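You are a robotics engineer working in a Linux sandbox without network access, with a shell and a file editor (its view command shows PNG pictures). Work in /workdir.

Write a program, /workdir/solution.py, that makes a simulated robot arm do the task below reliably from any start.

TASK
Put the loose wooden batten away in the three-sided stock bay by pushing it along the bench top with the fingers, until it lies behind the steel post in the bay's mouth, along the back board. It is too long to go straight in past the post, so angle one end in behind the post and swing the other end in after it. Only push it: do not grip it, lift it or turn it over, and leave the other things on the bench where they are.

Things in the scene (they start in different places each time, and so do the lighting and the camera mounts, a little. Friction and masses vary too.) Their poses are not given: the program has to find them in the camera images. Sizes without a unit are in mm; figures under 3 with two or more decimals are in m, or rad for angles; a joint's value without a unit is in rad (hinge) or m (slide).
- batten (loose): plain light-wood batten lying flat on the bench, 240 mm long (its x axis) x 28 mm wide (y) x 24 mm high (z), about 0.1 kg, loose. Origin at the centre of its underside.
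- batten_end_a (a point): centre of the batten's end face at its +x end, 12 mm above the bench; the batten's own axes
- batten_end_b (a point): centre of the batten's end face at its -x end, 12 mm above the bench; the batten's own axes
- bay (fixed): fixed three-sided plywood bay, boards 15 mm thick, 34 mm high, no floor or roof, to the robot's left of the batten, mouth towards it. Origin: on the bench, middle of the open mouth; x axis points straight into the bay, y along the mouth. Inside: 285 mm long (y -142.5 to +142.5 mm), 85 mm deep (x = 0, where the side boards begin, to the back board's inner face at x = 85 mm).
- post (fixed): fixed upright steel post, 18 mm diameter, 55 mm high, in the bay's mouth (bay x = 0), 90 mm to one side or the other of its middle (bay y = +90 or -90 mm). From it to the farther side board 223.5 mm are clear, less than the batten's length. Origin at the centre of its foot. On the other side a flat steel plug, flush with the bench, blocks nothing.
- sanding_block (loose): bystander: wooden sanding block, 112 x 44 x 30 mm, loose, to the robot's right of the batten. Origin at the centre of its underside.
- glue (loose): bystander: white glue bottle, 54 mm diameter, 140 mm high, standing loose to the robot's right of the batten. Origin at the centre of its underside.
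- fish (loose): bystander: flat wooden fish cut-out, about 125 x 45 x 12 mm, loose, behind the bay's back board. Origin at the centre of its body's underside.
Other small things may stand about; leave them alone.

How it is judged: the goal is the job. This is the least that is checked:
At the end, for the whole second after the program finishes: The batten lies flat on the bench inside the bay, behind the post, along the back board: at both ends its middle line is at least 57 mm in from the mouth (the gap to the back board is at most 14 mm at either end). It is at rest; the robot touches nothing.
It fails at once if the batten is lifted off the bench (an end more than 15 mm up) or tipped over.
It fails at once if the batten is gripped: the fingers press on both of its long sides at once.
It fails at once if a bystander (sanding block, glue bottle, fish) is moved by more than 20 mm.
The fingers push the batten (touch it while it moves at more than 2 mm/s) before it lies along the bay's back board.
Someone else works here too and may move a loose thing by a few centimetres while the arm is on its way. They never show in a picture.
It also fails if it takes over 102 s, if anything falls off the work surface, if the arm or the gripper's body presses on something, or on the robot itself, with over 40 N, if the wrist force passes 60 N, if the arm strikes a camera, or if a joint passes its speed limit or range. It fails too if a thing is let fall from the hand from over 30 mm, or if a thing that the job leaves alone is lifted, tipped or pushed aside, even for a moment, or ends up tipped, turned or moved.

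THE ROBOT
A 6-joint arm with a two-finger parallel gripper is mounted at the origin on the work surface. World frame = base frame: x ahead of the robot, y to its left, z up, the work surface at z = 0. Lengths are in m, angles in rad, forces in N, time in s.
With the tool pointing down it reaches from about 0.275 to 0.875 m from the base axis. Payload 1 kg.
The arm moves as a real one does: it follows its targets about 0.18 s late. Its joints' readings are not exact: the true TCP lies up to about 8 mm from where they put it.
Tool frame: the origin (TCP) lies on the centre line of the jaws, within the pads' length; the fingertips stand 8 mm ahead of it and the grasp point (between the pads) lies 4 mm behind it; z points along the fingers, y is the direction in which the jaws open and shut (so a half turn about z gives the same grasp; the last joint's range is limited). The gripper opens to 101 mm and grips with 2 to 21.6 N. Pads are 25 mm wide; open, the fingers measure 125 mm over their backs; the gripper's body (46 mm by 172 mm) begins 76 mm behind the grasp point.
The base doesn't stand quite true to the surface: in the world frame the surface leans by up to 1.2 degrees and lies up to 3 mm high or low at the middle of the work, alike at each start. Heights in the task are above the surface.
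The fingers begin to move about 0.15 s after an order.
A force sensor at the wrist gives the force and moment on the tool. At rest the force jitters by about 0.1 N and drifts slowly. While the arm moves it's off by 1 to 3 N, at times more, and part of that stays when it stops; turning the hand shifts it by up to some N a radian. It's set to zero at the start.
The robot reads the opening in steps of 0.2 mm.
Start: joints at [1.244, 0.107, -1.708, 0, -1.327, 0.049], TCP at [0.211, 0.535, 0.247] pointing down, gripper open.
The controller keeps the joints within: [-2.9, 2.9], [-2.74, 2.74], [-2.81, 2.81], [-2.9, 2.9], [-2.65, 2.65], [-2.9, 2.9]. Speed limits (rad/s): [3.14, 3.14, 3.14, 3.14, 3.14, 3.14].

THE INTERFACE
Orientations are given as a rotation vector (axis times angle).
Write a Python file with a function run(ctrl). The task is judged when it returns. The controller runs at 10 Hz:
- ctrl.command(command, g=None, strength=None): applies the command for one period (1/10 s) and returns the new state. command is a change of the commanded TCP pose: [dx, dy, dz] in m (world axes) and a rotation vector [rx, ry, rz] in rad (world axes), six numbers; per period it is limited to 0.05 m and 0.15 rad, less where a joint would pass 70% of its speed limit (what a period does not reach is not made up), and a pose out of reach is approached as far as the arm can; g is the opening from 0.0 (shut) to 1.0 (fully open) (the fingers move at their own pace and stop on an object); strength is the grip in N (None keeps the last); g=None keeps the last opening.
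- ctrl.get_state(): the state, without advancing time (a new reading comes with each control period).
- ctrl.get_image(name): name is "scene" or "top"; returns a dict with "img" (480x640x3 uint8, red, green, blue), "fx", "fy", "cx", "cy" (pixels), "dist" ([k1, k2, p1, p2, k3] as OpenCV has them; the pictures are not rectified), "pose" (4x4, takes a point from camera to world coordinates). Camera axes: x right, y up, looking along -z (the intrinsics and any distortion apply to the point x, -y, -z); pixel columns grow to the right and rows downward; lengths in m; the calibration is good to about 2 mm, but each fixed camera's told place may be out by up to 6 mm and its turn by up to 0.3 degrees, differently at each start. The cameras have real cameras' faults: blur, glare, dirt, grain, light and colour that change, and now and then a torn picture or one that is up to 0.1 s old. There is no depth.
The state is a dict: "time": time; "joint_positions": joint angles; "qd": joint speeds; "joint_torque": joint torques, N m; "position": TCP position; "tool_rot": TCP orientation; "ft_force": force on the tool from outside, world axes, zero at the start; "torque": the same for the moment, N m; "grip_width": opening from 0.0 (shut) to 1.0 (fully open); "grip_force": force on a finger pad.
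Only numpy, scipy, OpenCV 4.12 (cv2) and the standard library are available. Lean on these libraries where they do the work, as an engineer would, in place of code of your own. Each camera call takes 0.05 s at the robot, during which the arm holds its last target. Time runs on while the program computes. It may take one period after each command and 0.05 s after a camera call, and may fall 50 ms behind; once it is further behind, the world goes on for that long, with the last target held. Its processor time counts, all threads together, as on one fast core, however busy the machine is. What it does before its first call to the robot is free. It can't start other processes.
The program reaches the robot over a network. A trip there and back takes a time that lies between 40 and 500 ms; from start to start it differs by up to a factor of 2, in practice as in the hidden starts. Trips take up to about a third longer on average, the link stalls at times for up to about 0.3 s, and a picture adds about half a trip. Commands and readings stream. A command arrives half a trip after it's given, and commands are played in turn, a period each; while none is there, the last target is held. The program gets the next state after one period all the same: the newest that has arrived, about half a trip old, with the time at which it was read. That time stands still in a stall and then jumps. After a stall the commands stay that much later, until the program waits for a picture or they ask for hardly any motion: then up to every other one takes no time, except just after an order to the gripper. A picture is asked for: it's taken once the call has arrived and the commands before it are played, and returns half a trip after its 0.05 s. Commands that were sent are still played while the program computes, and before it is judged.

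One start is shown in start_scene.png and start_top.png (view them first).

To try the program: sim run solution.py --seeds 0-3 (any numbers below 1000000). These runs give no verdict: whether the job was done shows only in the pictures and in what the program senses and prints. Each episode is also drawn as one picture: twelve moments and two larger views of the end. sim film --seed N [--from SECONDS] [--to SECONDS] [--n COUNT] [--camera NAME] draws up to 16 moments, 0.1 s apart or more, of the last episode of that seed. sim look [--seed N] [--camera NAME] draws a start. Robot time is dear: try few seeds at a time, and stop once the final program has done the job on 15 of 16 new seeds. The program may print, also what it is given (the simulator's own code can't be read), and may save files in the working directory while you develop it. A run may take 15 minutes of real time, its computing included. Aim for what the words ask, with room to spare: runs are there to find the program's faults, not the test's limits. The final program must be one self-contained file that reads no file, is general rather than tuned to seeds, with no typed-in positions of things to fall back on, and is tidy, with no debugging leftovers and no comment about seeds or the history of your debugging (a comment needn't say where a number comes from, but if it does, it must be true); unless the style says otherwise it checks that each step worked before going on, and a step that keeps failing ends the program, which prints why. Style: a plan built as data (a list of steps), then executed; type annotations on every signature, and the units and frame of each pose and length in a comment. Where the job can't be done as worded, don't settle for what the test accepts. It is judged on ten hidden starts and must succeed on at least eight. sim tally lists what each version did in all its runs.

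View /workdir/start_scene.png

View /workdir/start_top.png

```bash
cd /workdir; ls -la; sim --help; sim run --help; sim look --help; sim film --help; nproc; python3 -c "import cv2,scipy,sys;print(sys.version,scipy.__version__)"; python3 -c "import matplotlib"
```

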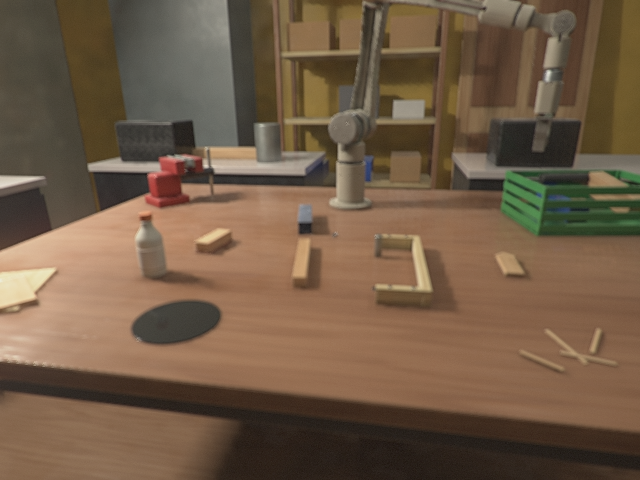

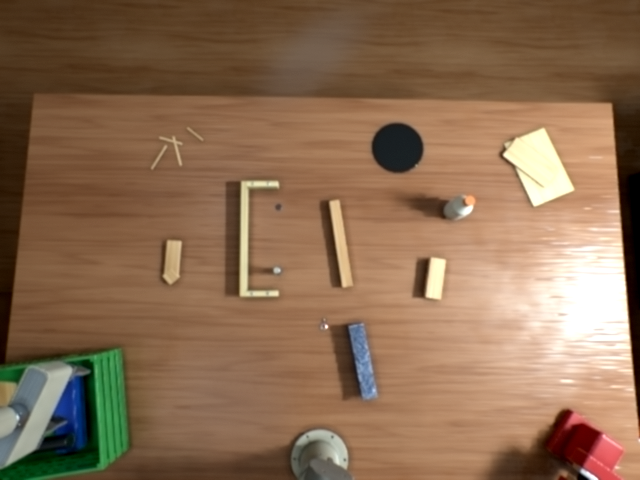

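```text
total 688
drwxr-xr-x  3 agent agent   4096 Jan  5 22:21 .
drwxr-xr-x 23 root  root    4096 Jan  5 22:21 ..
drwxr-xr-x  2 agent agent   4096 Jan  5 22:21 pics
-rw-r--r--  1 agent agent 370542 Jan  1  1970 start_scene.png
-rw-r--r--  1 agent agent 316560 Jan  1  1970 start_top.png
usage: sim [-h] {run,look,film,tally} ...

positional arguments:
  {run,look,film,tally}

options:
  -h, --help            show this help message and exit
usage: sim run [-h] [--seeds SEEDS] [--film] program

positional arguments:
  program

options:
  -h, --help     show this help message and exit
  --seeds SEEDS
  --film
usage: sim look [-h] [--seed SEED] [--camera CAMERA]

options:
  -h, --help       show this help message and exit
  --seed SEED
  --camera CAMERA
usage: sim film [-h] [--seed SEED] [--from START] [--to STOP] [--n N]
                [--camera CAMERA]

options:
  -h, --help       show this help message and exit
  --seed SEED
  --from START
  --to STOP
  --n N
  --camera CAMERA
4
3.13.15 (main, Aug  5 2026, 12:25:43) [GCC 15.3.0] 1.16.1
Traceback (most recent call last):
  File "<string>", line 1, in <module>
    import matplotlib
ModuleNotFoundError: No module named 'matplotlib'
```

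```bash
cd /workdir; mkdir -p data; cat > probe.py <<'E'
import numpy as np, pickle, time, os
def run(ctrl):
    out={'top':[], 'scene':[]}
    print(ctrl.get_state())
    for i in range(3):
        for n in out:
            out[n].append(ctrl.get_image(n)); print(n, ctrl.get_state()['time'])
    for n in out: print({k:v for k,v in out[n][0].items() if k!='img'})
    k=len([f for f in os.listdir('data') if f.startswith('p')])
    pickle.dump(out,open('data/p%d_%d.pkl'%(k,abs(int(out['top'][0]['pose'][0,3]*1e6))),'wb'))
E
sim run probe.py --seeds 0-1; ls data pics; for s in 2 3; do sim look --seed $s --camera top; done
```

```text
seed 0: ran (3.78 s)
  peaks (forces smoothed over 0.04 s; joint_speed as a share of its limit): {'wrist_N': 0.35, 'joint_speed': 0.0}
  printed:
    {'time': 0.0, 'joint_positions': array([ 1.24384074,  0.10647797, -1.7217751 ,  0.00254605, -1.32655476,
            0.04896706]), 'qd': array([ 2.60564706e-03,  2.62872616e-03, -6.45298867e-03,  1.54918235e-03,
           -1.03900026e-03,  7.07114348e-05]), 'joint_torque': array([ 1.03175826e-01, -1.74272404e+01,  1.35139380e+01, -5.79157682e-01,
           -1.01621320e-01,  1.68275168e-03]), 'position': array([0.2085376 , 0.52947518, 0.23910461]), 'tool_rot': array([ 2.59296366,  1.7630036 , -0.01886784]), 'ft_force': array([0., 0., 0.]), 'torque': array([-9.13356370e-05, -1.28512159e-03,  7.77383416e-04]), 'grip_force': 0.0, 'grip_width': 1.000526106809609}
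    top 0.2667
    scene 0.6917
    top 1.1167
    scene 1.525
    top 1.925
    scene 2.3583
    {'fx': 426.58666666666664, 'fy': 426.58666666666664, 'cx': 319.5, 'cy': 239.5, 'dist': array([-0.05,  0.06,  0.  ,  0.  ,  0.  ]), 'pose': array([[-0.00726395,  0.98794691, -0.15462256,  0.40427073],
           [-0.99988112, -0.00927904, -0.01231458, -0.01918006],
           [-0.0136009 ,  0.15451473,  0.98789686,  1.16880429],
           [ 0.        ,  0.        ,  0.        ,  1.        ]])}
    {'fx': 413.59999999999997, 'fy': 413.59999999999997, 'cx': 319.5, 'cy': 239.5, 'dist': array([-0.,  0.,  0.,  0.,  0.]), 'pose': array([[-0.15182623, -0.39405265,  0.90646087,  1.39939824],
           [ 0.98818014, -0.08017207,  0.13066162,  0.12947728],
           [ 0.02118529,  0.91558448,  0.40156722,  0.40297597],
           [ 0.        ,  0.        ,  0.        ,  1.        ]])}
seed 1: ran (3.64 s)
  peaks (forces smoothed over 0.04 s; joint_speed as a share of its limit): {'wrist_N': 0.35, 'joint_speed': 0.0}
  printed:
    {'time': 0.0, 'joint_positions': array([ 1.24385769,  0.1064935 , -1.72179874,  0.00252917, -1.32654998,
            0.04901191]), 'qd': array([ 0.00122783,  0.00359999, -0.00615912,  0.00229549,  0.00279503,
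            0.0018092 ]), 'joint_torque': array([ 1.04281295e-01, -1.74339251e+01,  1.35164611e+01, -5.78400624e-01,
           -9.59880936e-02,  4.39084963e-03]), 'position': array([0.20853027, 0.52946857, 0.23908401]), 'tool_rot': array([ 2.59295623,  1.76295351, -0.01889493]), 'ft_force': array([0., 0., 0.]), 'torque': array([0.01489529, 0.00992962, 0.00561271]), 'grip_force': 0.0, 'grip_width': 1.000526106809609}
    top 0.275
    scene 0.6333
    top 1.05
    scene 1.425
    top 1.85
    scene 2.225
    {'fx': 426.58666666666664, 'fy': 426.58666666666664, 'cx': 319.5, 'cy': 239.5, 'dist': array([-0.05,  0.06,  0.  ,  0.  ,  0.  ]), 'pose': array([[-0.01984514,  0.98636171, -0.16339139,  0.38655956],
           [-0.99961431, -0.02275003, -0.01592665, -0.00893138],
           [-0.0194266 ,  0.1630123 ,  0.98643276,  1.18985226],
           [ 0.        ,  0.        ,  0.        ,  1.        ]])}
    {'fx': 413.59999999999997, 'fy': 413.59999999999997, 'cx': 319.5, 'cy': 239.5, 'dist': array([-0.,  0.,  0.,  0.,  0.]), 'pose': array([[-0.1163938 , -0.36759212,  0.92267465,  1.40256703],
           [ 0.99293681, -0.06457911,  0.09952903,  0.1086561 ],
           [ 0.02299942,  0.92774219,  0.37251236,  0.36430559],
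           [ 0.        ,  0.        ,  0.        ,  1.        ]])}
2 run
data:
p0_386559.pkl
p1_404270.pkl

pics:
picture: /workdir/pics/look_1.png
picture: /workdir/pics/look_2.png
```

```bash
cd /workdir; for s in 4 5 6 7 8 9 10; do sim look --seed $s --camera top; done; python3 -c "
import cv2,numpy as np
im=[cv2.imread('pics/look_%d.png'%i) for i in range(1,10)]
print(im[0].shape)
cv2.imwrite('m.png',np.vstack([np.hstack(im[i:i+3]) for i in (0,3,6)]))
import pickle,glob
r=[]
for f in sorted(glob.glob('data/p*')):
    d=pickle.load(open(f,'rb'))
    r.append(np.hstack([cv2.resize(d['top'][0]['img'][140:340,190:420,::-1],None,fx=4,fy=4,interpolation=cv2.INTER_CUBIC),cv2.resize(d['scene'][0]['img'][150:350,240:470,::-1],None,fx=4,fy=4,interpolation=cv2.INTER_CUBIC)]))
cv2.imwrite('z.png',np.vstack(r))
"
```

View /workdir/m.png

View /workdir/z.png

```text
picture: /workdir/pics/look_3.png
picture: /workdir/pics/look_4.png
picture: /workdir/pics/look_5.png
picture: /workdir/pics/look_6.png
picture: /workdir/pics/look_7.png
picture: /workdir/pics/look_8.png
picture: /workdir/pics/look_9.png
(480, 640, 3)
```

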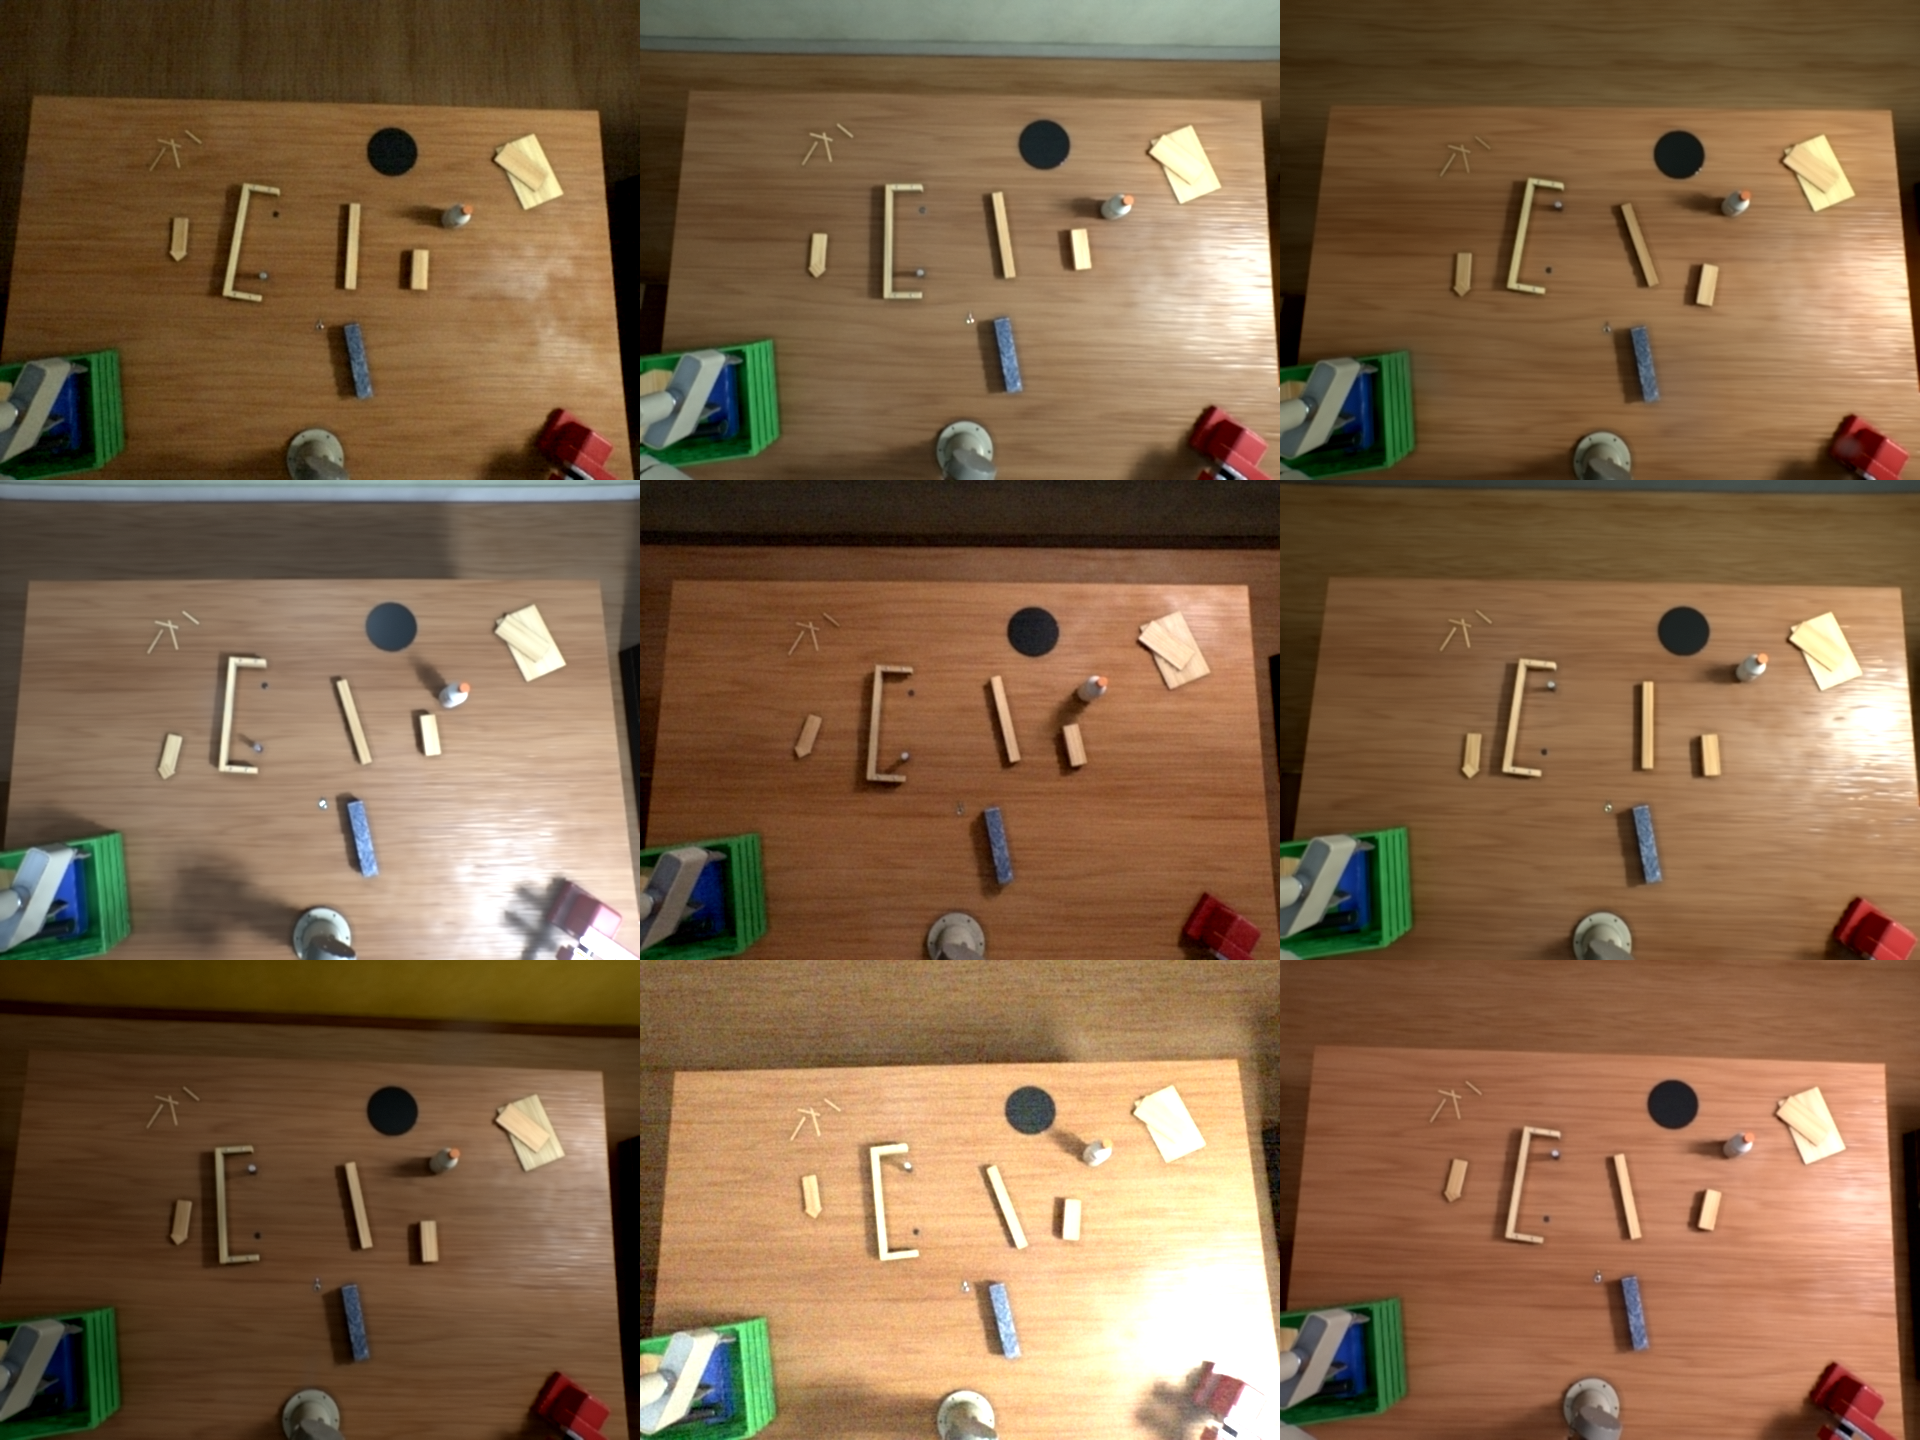

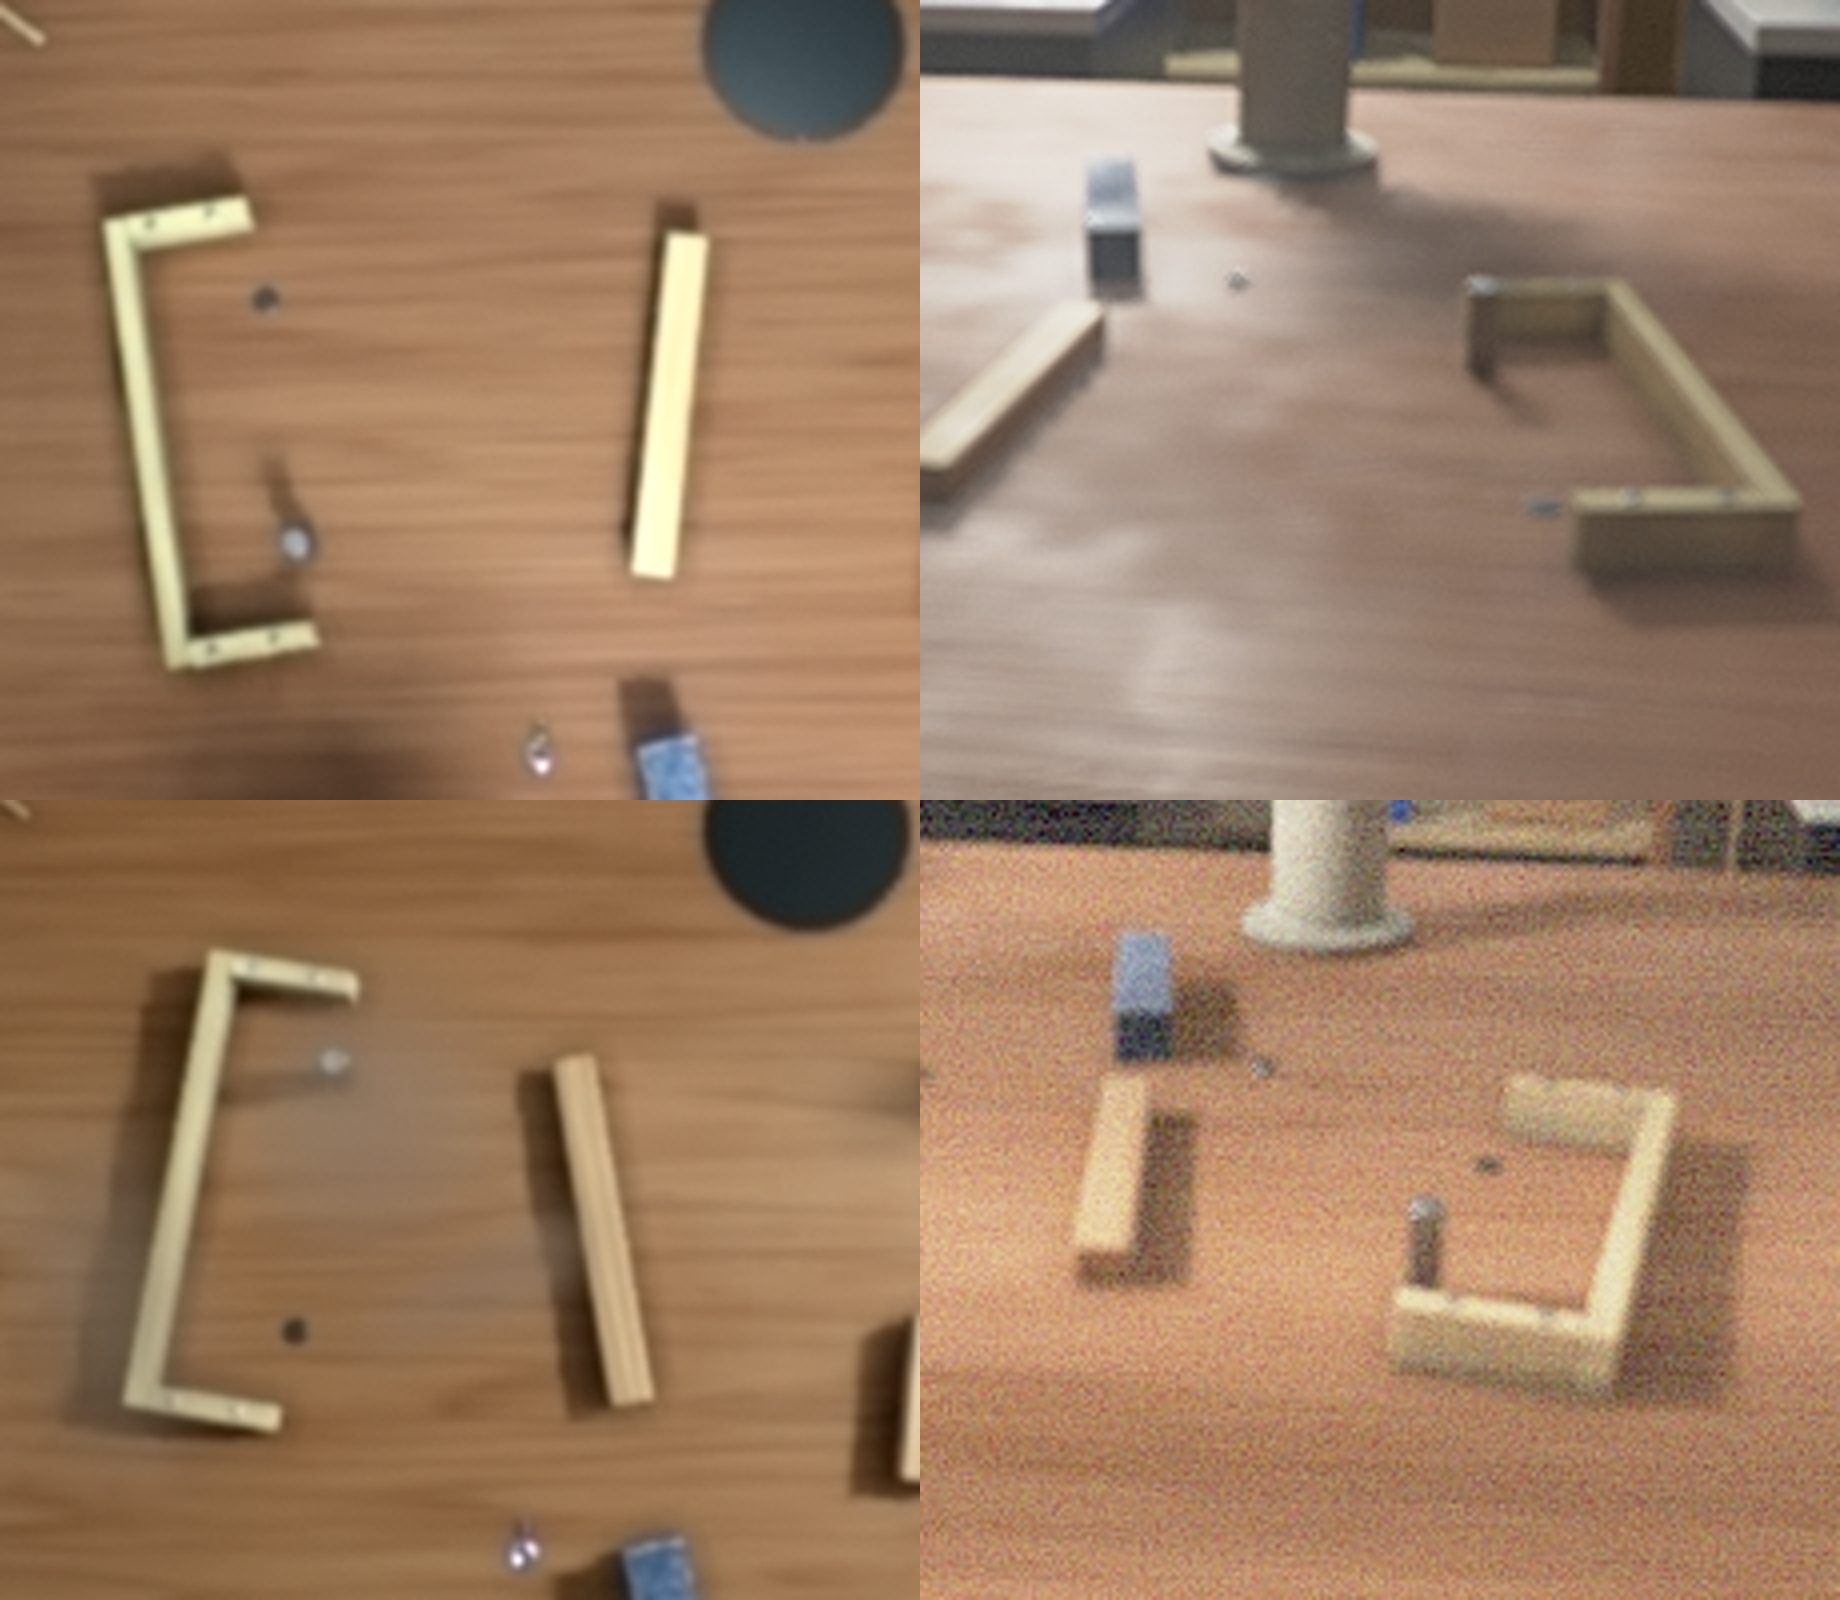

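```bash
cd /workdir; cat > probe.py <<'E'
import numpy as np, pickle
def run(ctrl):
    out={n:[ctrl.get_image(n) for i in range(2)] for n in ('top','scene')}
    k=abs(int(out['top'][0]['pose'][0,3]*1e6)); print(k, ctrl.get_state()['time'])
    pickle.dump(out,open('data/p_%d.pkl'%k,'wb'))
E
sim run probe.py --seeds 2-11 | grep -v peaks | paste - - -
cat > probe2.py <<'E'
import numpy as np, pickle
from scipy.spatial.transform import Rotation as R
def run(ctrl):
    s=ctrl.get_state(); p=s['position'].copy(); r=R.from_rotvec(s['tool_rot']); ims=[]
    def show(s,tag=''): print(tag,'%.2f'%s['time'],np.round(p*1e3,1),np.round(s['position']*1e3,1),np.round(s['ft_force'],2),np.round((R.from_rotvec(s['tool_rot'])*r.inv()).as_rotvec(),4),round(s['grip_width'],2))
    def go(q,yaw,T,g=None):
        nonlocal p,r
        r1=R.from_euler('z',yaw)*R.from_euler('x',np.pi); dr=(r1*r.inv()).as_rotvec(); d=np.array(q)-p
        u=np.linspace(0,1,int(T*10)+1); u=np.diff(u*u*(3-2*u))
        for k in u: ctrl.command(np.r_[d*k,dr*k],g)
        p=np.array(q,float); r=r1
        for i in range(8): s=ctrl.command(np.zeros(6))
        show(s,'go'); print(s['joint_positions'])
    def snap(): ims.append([ctrl.get_image(n) for n in ('top','scene')]+[ctrl.get_state()])
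    go([.58,-.13,.24],np.pi/2,3); go([.58,-.13,.07],np.pi/2,1); snap()
    go([.58,0.02,.07],np.pi/2,1);snap()
    go([.58,0.02,.03],0,2);snap()
    go([.58,0.02,.03],0,1,0);snap()
    go([.58,0.02,.025],np.pi/2,2,0);snap()
    f0=ctrl.get_state()['ft_force']
    for i in range(50):
        s=ctrl.command([0,0,-.0007,0,0,0]); p[2]-=.0007; show(s)
        if s['ft_force'][2]-f0[2]>5: break
    for i in range(8): show(ctrl.command(np.zeros(6)))
    for i in range(16):
        s=ctrl.command([0,0,.001,0,0,0]); p[2]+=.001; show(s)
    pickle.dump(ims,open('data/m.pkl','wb'))
E
sim run probe2.py --seeds 0
python3 -c "
import cv2,numpy as np,pickle
d=pickle.load(open('data/m.pkl','rb'))
z=lambda a:cv2.resize(a[:,:,::-1],None,fx=2,fy=2,interpolation=cv2.INTER_CUBIC)
cv2.imwrite('z.png',np.hstack([np.vstack([z(t['img'][120:360,220:420]),z(s['img'][100:340,220:420])]) for t,s,_ in d]))"
```

View /workdir/z.png

```text
seed 2: ran (2.66 s)	  printed:	    397935 1.25
seed 3: ran (2.69 s)	  printed:	    410956 1.2917
seed 4: ran (2.36 s)	  printed:	    387583 0.9917
seed 5: ran (2.68 s)	  printed:	    396598 1.2667
seed 6: ran (3.12 s)	  printed:	    423742 1.6917
seed 7: ran (2.6 s)	  printed:	    383512 1.2
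seed 8: ran (2.4 s)	  printed:	    418550 1.025
seed 9: ran (2.47 s)	  printed:	    396879 1.0917
seed 10: ran (2.5 s)	  printed:	    423265 1.1083
seed 11: ran (2.94 s)	  printed:	    393418 1.5333
10 run		
seed 0: ran (27.02 s)
  peaks (forces smoothed over 0.04 s; joint_speed as a share of its limit): {'wrist_N': 15.06, 'joint_speed': 0.37}
  printed:
    go 3.68 [ 580. -130.  240.] [ 582.4 -124.2  247.5] [-1.98  0.18 -0.23] [ 0.0135 -0.0018  0.0013] 1.0
    [-0.16945688  0.15598942 -1.65061297  0.01396224 -1.3355201  -1.74477985]
    go 5.47 [ 580. -130.   70.] [ 582.9 -124.7   78.2] [-1.81 -0.05 -0.06] [ 0.0131 -0.003   0.0007] 1.0
    [-0.17013058  0.31571107 -1.79651961  0.01561388 -1.02866191 -1.74969912]
    go 8.11 [580.  20.  70.] [582.4  24.9  77.5] [-1.52 -0.01 -0.05] [ 0.0133 -0.0019 -0.    ] 1.0
    [ 0.08438837  0.28664195 -1.83455174  0.01536279 -1.01742704 -1.4944452 ]
    go 11.75 [580.  20.  30.] [582.7  25.4  37.5] [ 3.37 -3.47 -0.01] [-0.0018 -0.0135  0.001 ] 1.0
    [ 0.09345418  0.33685933 -1.85988865 -0.00375474 -0.93153052  0.0946686 ]
    go 14.43 [580.  20.  30.] [582.5  25.4  37.4] [ 3.41 -3.28 -0.12] [-0.0018 -0.0133  0.0008] 0.01
    [ 0.09346568  0.33687747 -1.86017532 -0.00380046 -0.93150808  0.09491572]
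    go 18.07 [580.  20.  25.] [582.4  25.4  32.3] [-1.7   0.29  0.07] [ 0.0132 -0.0017  0.0007] 0.01
    [ 0.08533638  0.35090769 -1.85167033  0.0161994  -0.93622084 -1.49571142]
     19.00 [580.   20.   24.3] [582.5  25.4  32.4] [-1.72 -0.   -0.  ] [ 0.0133 -0.0019  0.0007] 0.01
     19.09 [580.   20.   23.6] [582.5  25.4  32.4] [-1.69  0.03 -0.07] [ 0.0133 -0.0018  0.0007] 0.01
     19.19 [580.   20.   22.9] [582.5  25.4  32.4] [-1.68  0.12 -0.03] [ 0.0133 -0.0018  0.0007] 0.01
     19.29 [580.   20.   22.2] [582.5  25.4  32.3] [-1.78  0.02 -0.12] [ 0.0133 -0.0016  0.0007] 0.01
     19.39 [580.   20.   21.5] [582.5  25.4  31.7] [-1.85  0.03 -0.23] [ 0.0133 -0.0016  0.0007] 0.01
     19.49 [580.   20.   20.8] [582.7  25.4  31.2] [-1.6  -0.05 -0.09] [ 0.0133 -0.002   0.0007] 0.01
     19.59 [580.   20.   20.1] [582.8  25.4  30.6] [-1.56  0.31 -0.05] [ 0.0134 -0.0022  0.0007] 0.01
     19.68 [580.   20.   19.4] [582.9  25.4  30. ] [-1.75  0.28  0.05] [ 0.0134 -0.0024  0.0007] 0.01
     19.80 [580.   20.   18.7] [583.1  25.4  29.4] [-1.77  0.22  0.08] [ 0.0134 -0.0028  0.0007] 0.01
     19.89 [580.  20.  18.] [583.2  25.4  28.8] [-1.87  0.02  0.02] [ 0.0134 -0.0029  0.0008] 0.01
     20.00 [580.   20.   17.3] [583.   25.4  27.9] [-1.64  0.15  0.02] [ 0.0134 -0.0027  0.0007] 0.01
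     20.08 [580.   20.   16.6] [582.8  25.4  27.1] [-1.74  0.26 -0.2 ] [ 0.0134 -0.0022  0.0007] 0.01
     20.18 [580.   20.   15.9] [582.6  25.4  26.3] [-1.7   0.07  0.05] [ 0.0133 -0.002   0.0007] 0.01
     20.29 [580.   20.   15.2] [582.6  25.4  25.6] [-1.73 -0.01 -0.02] [ 0.0133 -0.002   0.0007] 0.01
     20.38 [580.   20.   14.5] [582.6  25.4  24.9] [-1.65 -0.15 -0.01] [ 0.0133 -0.0019  0.0007] 0.01
     20.50 [580.   20.   13.8] [582.5  25.4  24.1] [-1.58 -0.12 -0.16] [ 0.0133 -0.0019  0.0008] 0.01
     20.57 [580.   20.   13.1] [582.5  25.4  23.6] [-1.52 -0.03 -0.09] [ 0.0133 -0.0018  0.0007] 0.01
     20.70 [580.   20.   12.4] [582.5  25.4  22.7] [-1.46  0.07 -0.25] [ 0.0133 -0.0018  0.0008] 0.01
     20.77 [580.   20.   11.7] [582.5  25.4  22.2] [-1.79  0.01  0.06] [ 0.0133 -0.0019  0.0007] 0.01
     20.90 [580.  20.  11.] [582.5  25.4  21.3] [-1.78 -0.   -0.17] [ 0.0133 -0.0019  0.0007] 0.01
     20.99 [580.   20.   10.3] [582.5  25.4  20.7] [-1.81 -0.07  0.04] [ 0.0133 -0.0018  0.0007] 0.01
     21.10 [580.   20.    9.6] [582.5  25.4  19.9] [-1.65  0.08  0.08] [ 0.0133 -0.0018  0.0007] 0.01
     21.18 [580.   20.    8.9] [582.5  25.4  19.4] [-1.8  -0.02  0.12] [ 0.0133 -0.0018  0.0007] 0.01
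     21.29 [580.   20.    8.2] [582.5  25.4  18.6] [-1.73  0.34 -0.04] [ 0.0133 -0.0018  0.0008] 0.01
     21.38 [580.   20.    7.5] [582.5  25.4  17.9] [-1.84  0.21  0.11] [ 0.0133 -0.0019  0.0008] 0.01
     21.48 [580.   20.    6.8] [582.5  25.4  17.2] [-1.81  0.22 -0.06] [ 0.0133 -0.0019  0.0008] 0.01
     21.58 [580.   20.    6.1] [582.5  25.4  16.5] [-1.76  0.25 -0.22] [ 0.0133 -0.0018  0.0008] 0.01
     21.70 [580.   20.    5.4] [582.5  25.4  15.7] [-1.79  0.03 -0.2 ] [ 0.0133 -0.0019  0.0007] 0.01
     21.79 [580.   20.    4.7] [582.5  25.4  15.1] [-1.6   0.45  0.02] [ 0.0133 -0.0018  0.0007] 0.01
     21.90 [580.  20.   4.] [582.5  25.4  14.3] [-1.7   0.11  0.13] [ 0.0133 -0.0018  0.0008] 0.01
     21.99 [580.   20.    3.3] [582.5  25.4  13.6] [-1.77  0.08  0.13] [ 0.0133 -0.0018  0.0007] 0.01
     22.09 [580.   20.    2.6] [582.5  25.4  13. ] [-1.74  0.05  0.11] [ 0.0133 -0.0018  0.0007] 0.01
     22.15 [580.   20.    1.9] [582.5  25.4  12.5] [-1.76  0.14 -0.16] [ 0.0133 -0.0018  0.0007] 0.01
     22.15 [580.   20.    1.2] [582.5  25.4  12.5] [-1.76  0.14 -0.16] [ 0.0133 -0.0018  0.0007] 0.01
     22.38 [5.8e+02 2.0e+01 5.0e-01] [582.5  25.4  10.9] [-1.68  0.31 -0.01] [ 0.0133 -0.0018  0.0007] 0.01
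     22.48 [ 5.8e+02  2.0e+01 -2.0e-01] [582.4  25.4  10.3] [-1.8   0.06  0.05] [ 0.0133 -0.0016  0.0007] 0.01
     22.59 [580.   20.   -0.9] [582.4  25.4  10.1] [-1.9   0.08  0.38] [ 0.0133 -0.0015  0.0008] 0.01
     22.69 [580.   20.   -1.6] [582.5  25.4  10. ] [-2.37  0.03  1.6 ] [ 0.0132 -0.0014  0.0009] 0.01
     22.77 [580.   20.   -2.3] [582.5  25.4  10. ] [-2.94  0.04  3.03] [ 0.0132 -0.0012  0.0009] 0.01
     22.90 [580.  20.  -3.] [582.5  25.4  10. ] [-4.37  0.15  6.01] [ 0.0131 -0.0006  0.001 ] 0.01
     22.99 [580.  20.  -3.] [582.5  25.4  10. ] [-5.08  0.15  7.78] [ 0.013  -0.0002  0.001 ] 0.01
     23.08 [580.  20.  -3.] [582.5  25.4  10. ] [-5.66  0.06  9.19] [0.0129 0.0001 0.0012] 0.01
     23.20 [580.  20.  -3.] [582.5  25.4  10. ] [-6.43  0.11 10.91] [0.0129 0.0005 0.0012] 0.01
     23.30 [580.  20.  -3.] [582.6  25.4  10. ] [-6.94  0.15 12.4 ] [0.0128 0.0008 0.0013] 0.01
     23.40 [580.  20.  -3.] [582.5  25.4  10. ] [-7.38  0.13 13.5 ] [0.0128 0.0011 0.0013] 0.01
     23.50 [580.  20.  -3.] [582.5  25.4  10. ] [-7.52  0.14 13.81] [0.0127 0.0011 0.0014] 0.01
     23.59 [580.  20.  -3.] [582.5  25.4  10. ] [-7.56  0.12 13.95] [0.0127 0.0011 0.0014] 0.01
     23.70 [580.  20.  -3.] [582.5  25.4  10. ] [-7.64  0.1  14.02] [0.0127 0.0011 0.0014] 0.01
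     23.79 [580.  20.  -2.] [582.5  25.4   9.9] [-7.72  0.12 13.95] [0.0127 0.0011 0.0014] 0.01
     23.87 [580.  20.  -1.] [582.6  25.4  10. ] [-7.73  0.18 13.94] [0.0127 0.001  0.0014] 0.01
     23.98 [580.  20.   0.] [582.5  25.4  10. ] [-7.72  0.08 13.97] [0.0127 0.0011 0.0014] 0.01
     24.06 [580.  20.   1.] [582.6  25.4  10. ] [-7.69  0.08 13.89] [0.0127 0.0011 0.0014] 0.01
     24.06 [580.  20.   2.] [582.6  25.4  10. ] [-7.69  0.08 13.89] [0.0127 0.0011 0.0014] 0.01
     24.06 [580.  20.   3.] [582.6  25.4  10. ] [-7.69  0.08 13.89] [0.0127 0.0011 0.0014] 0.01
     24.38 [580.  20.   4.] [582.5  25.4  10. ] [-6.07  0.02 10.28] [0.0129 0.0003 0.0012] 0.01
     24.49 [580.  20.   5.] [582.5  25.4  10. ] [-5.63 -0.    9.49] [0.0129 0.0002 0.0012] 0.01
     24.59 [580.  20.   6.] [582.5  25.4  10. ] [-5.13  0.05  8.47] [ 0.013  -0.0001  0.0012] 0.01
     24.70 [580.  20.   7.] [582.5  25.4  10. ] [-4.53  0.04  6.22] [ 0.0131 -0.0005  0.0011] 0.01
     24.77 [580.  20.   8.] [582.5  25.4  10. ] [-4.03 -0.02  4.94] [ 0.0131 -0.0008  0.0011] 0.01
     24.88 [580.  20.   9.] [582.5  25.4  10. ] [-3.08  0.06  2.77] [ 0.0133 -0.0015  0.001 ] 0.01
     24.99 [580.  20.  10.] [582.5  25.4  10.1] [-1.96 -0.1   0.14] [ 0.0134 -0.0022  0.0009] 0.01
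     25.10 [580.  20.  11.] [581.9  25.4  10.9] [-2.03  0.11 -0.28] [ 0.0133 -0.0007  0.0008] 0.01
     25.17 [580.  20.  12.] [582.1  25.4  12. ] [-1.59  0.01 -0.11] [ 0.0133 -0.0014  0.0008] 0.01
     25.27 [580.  20.  13.] [581.8  25.4  13.3] [-1.81 -0.11  0.01] [ 0.0134 -0.0008  0.0007] 0.01
seed 0 drawn, picture: /workdir/pics/film_13_0.png
1 run
```

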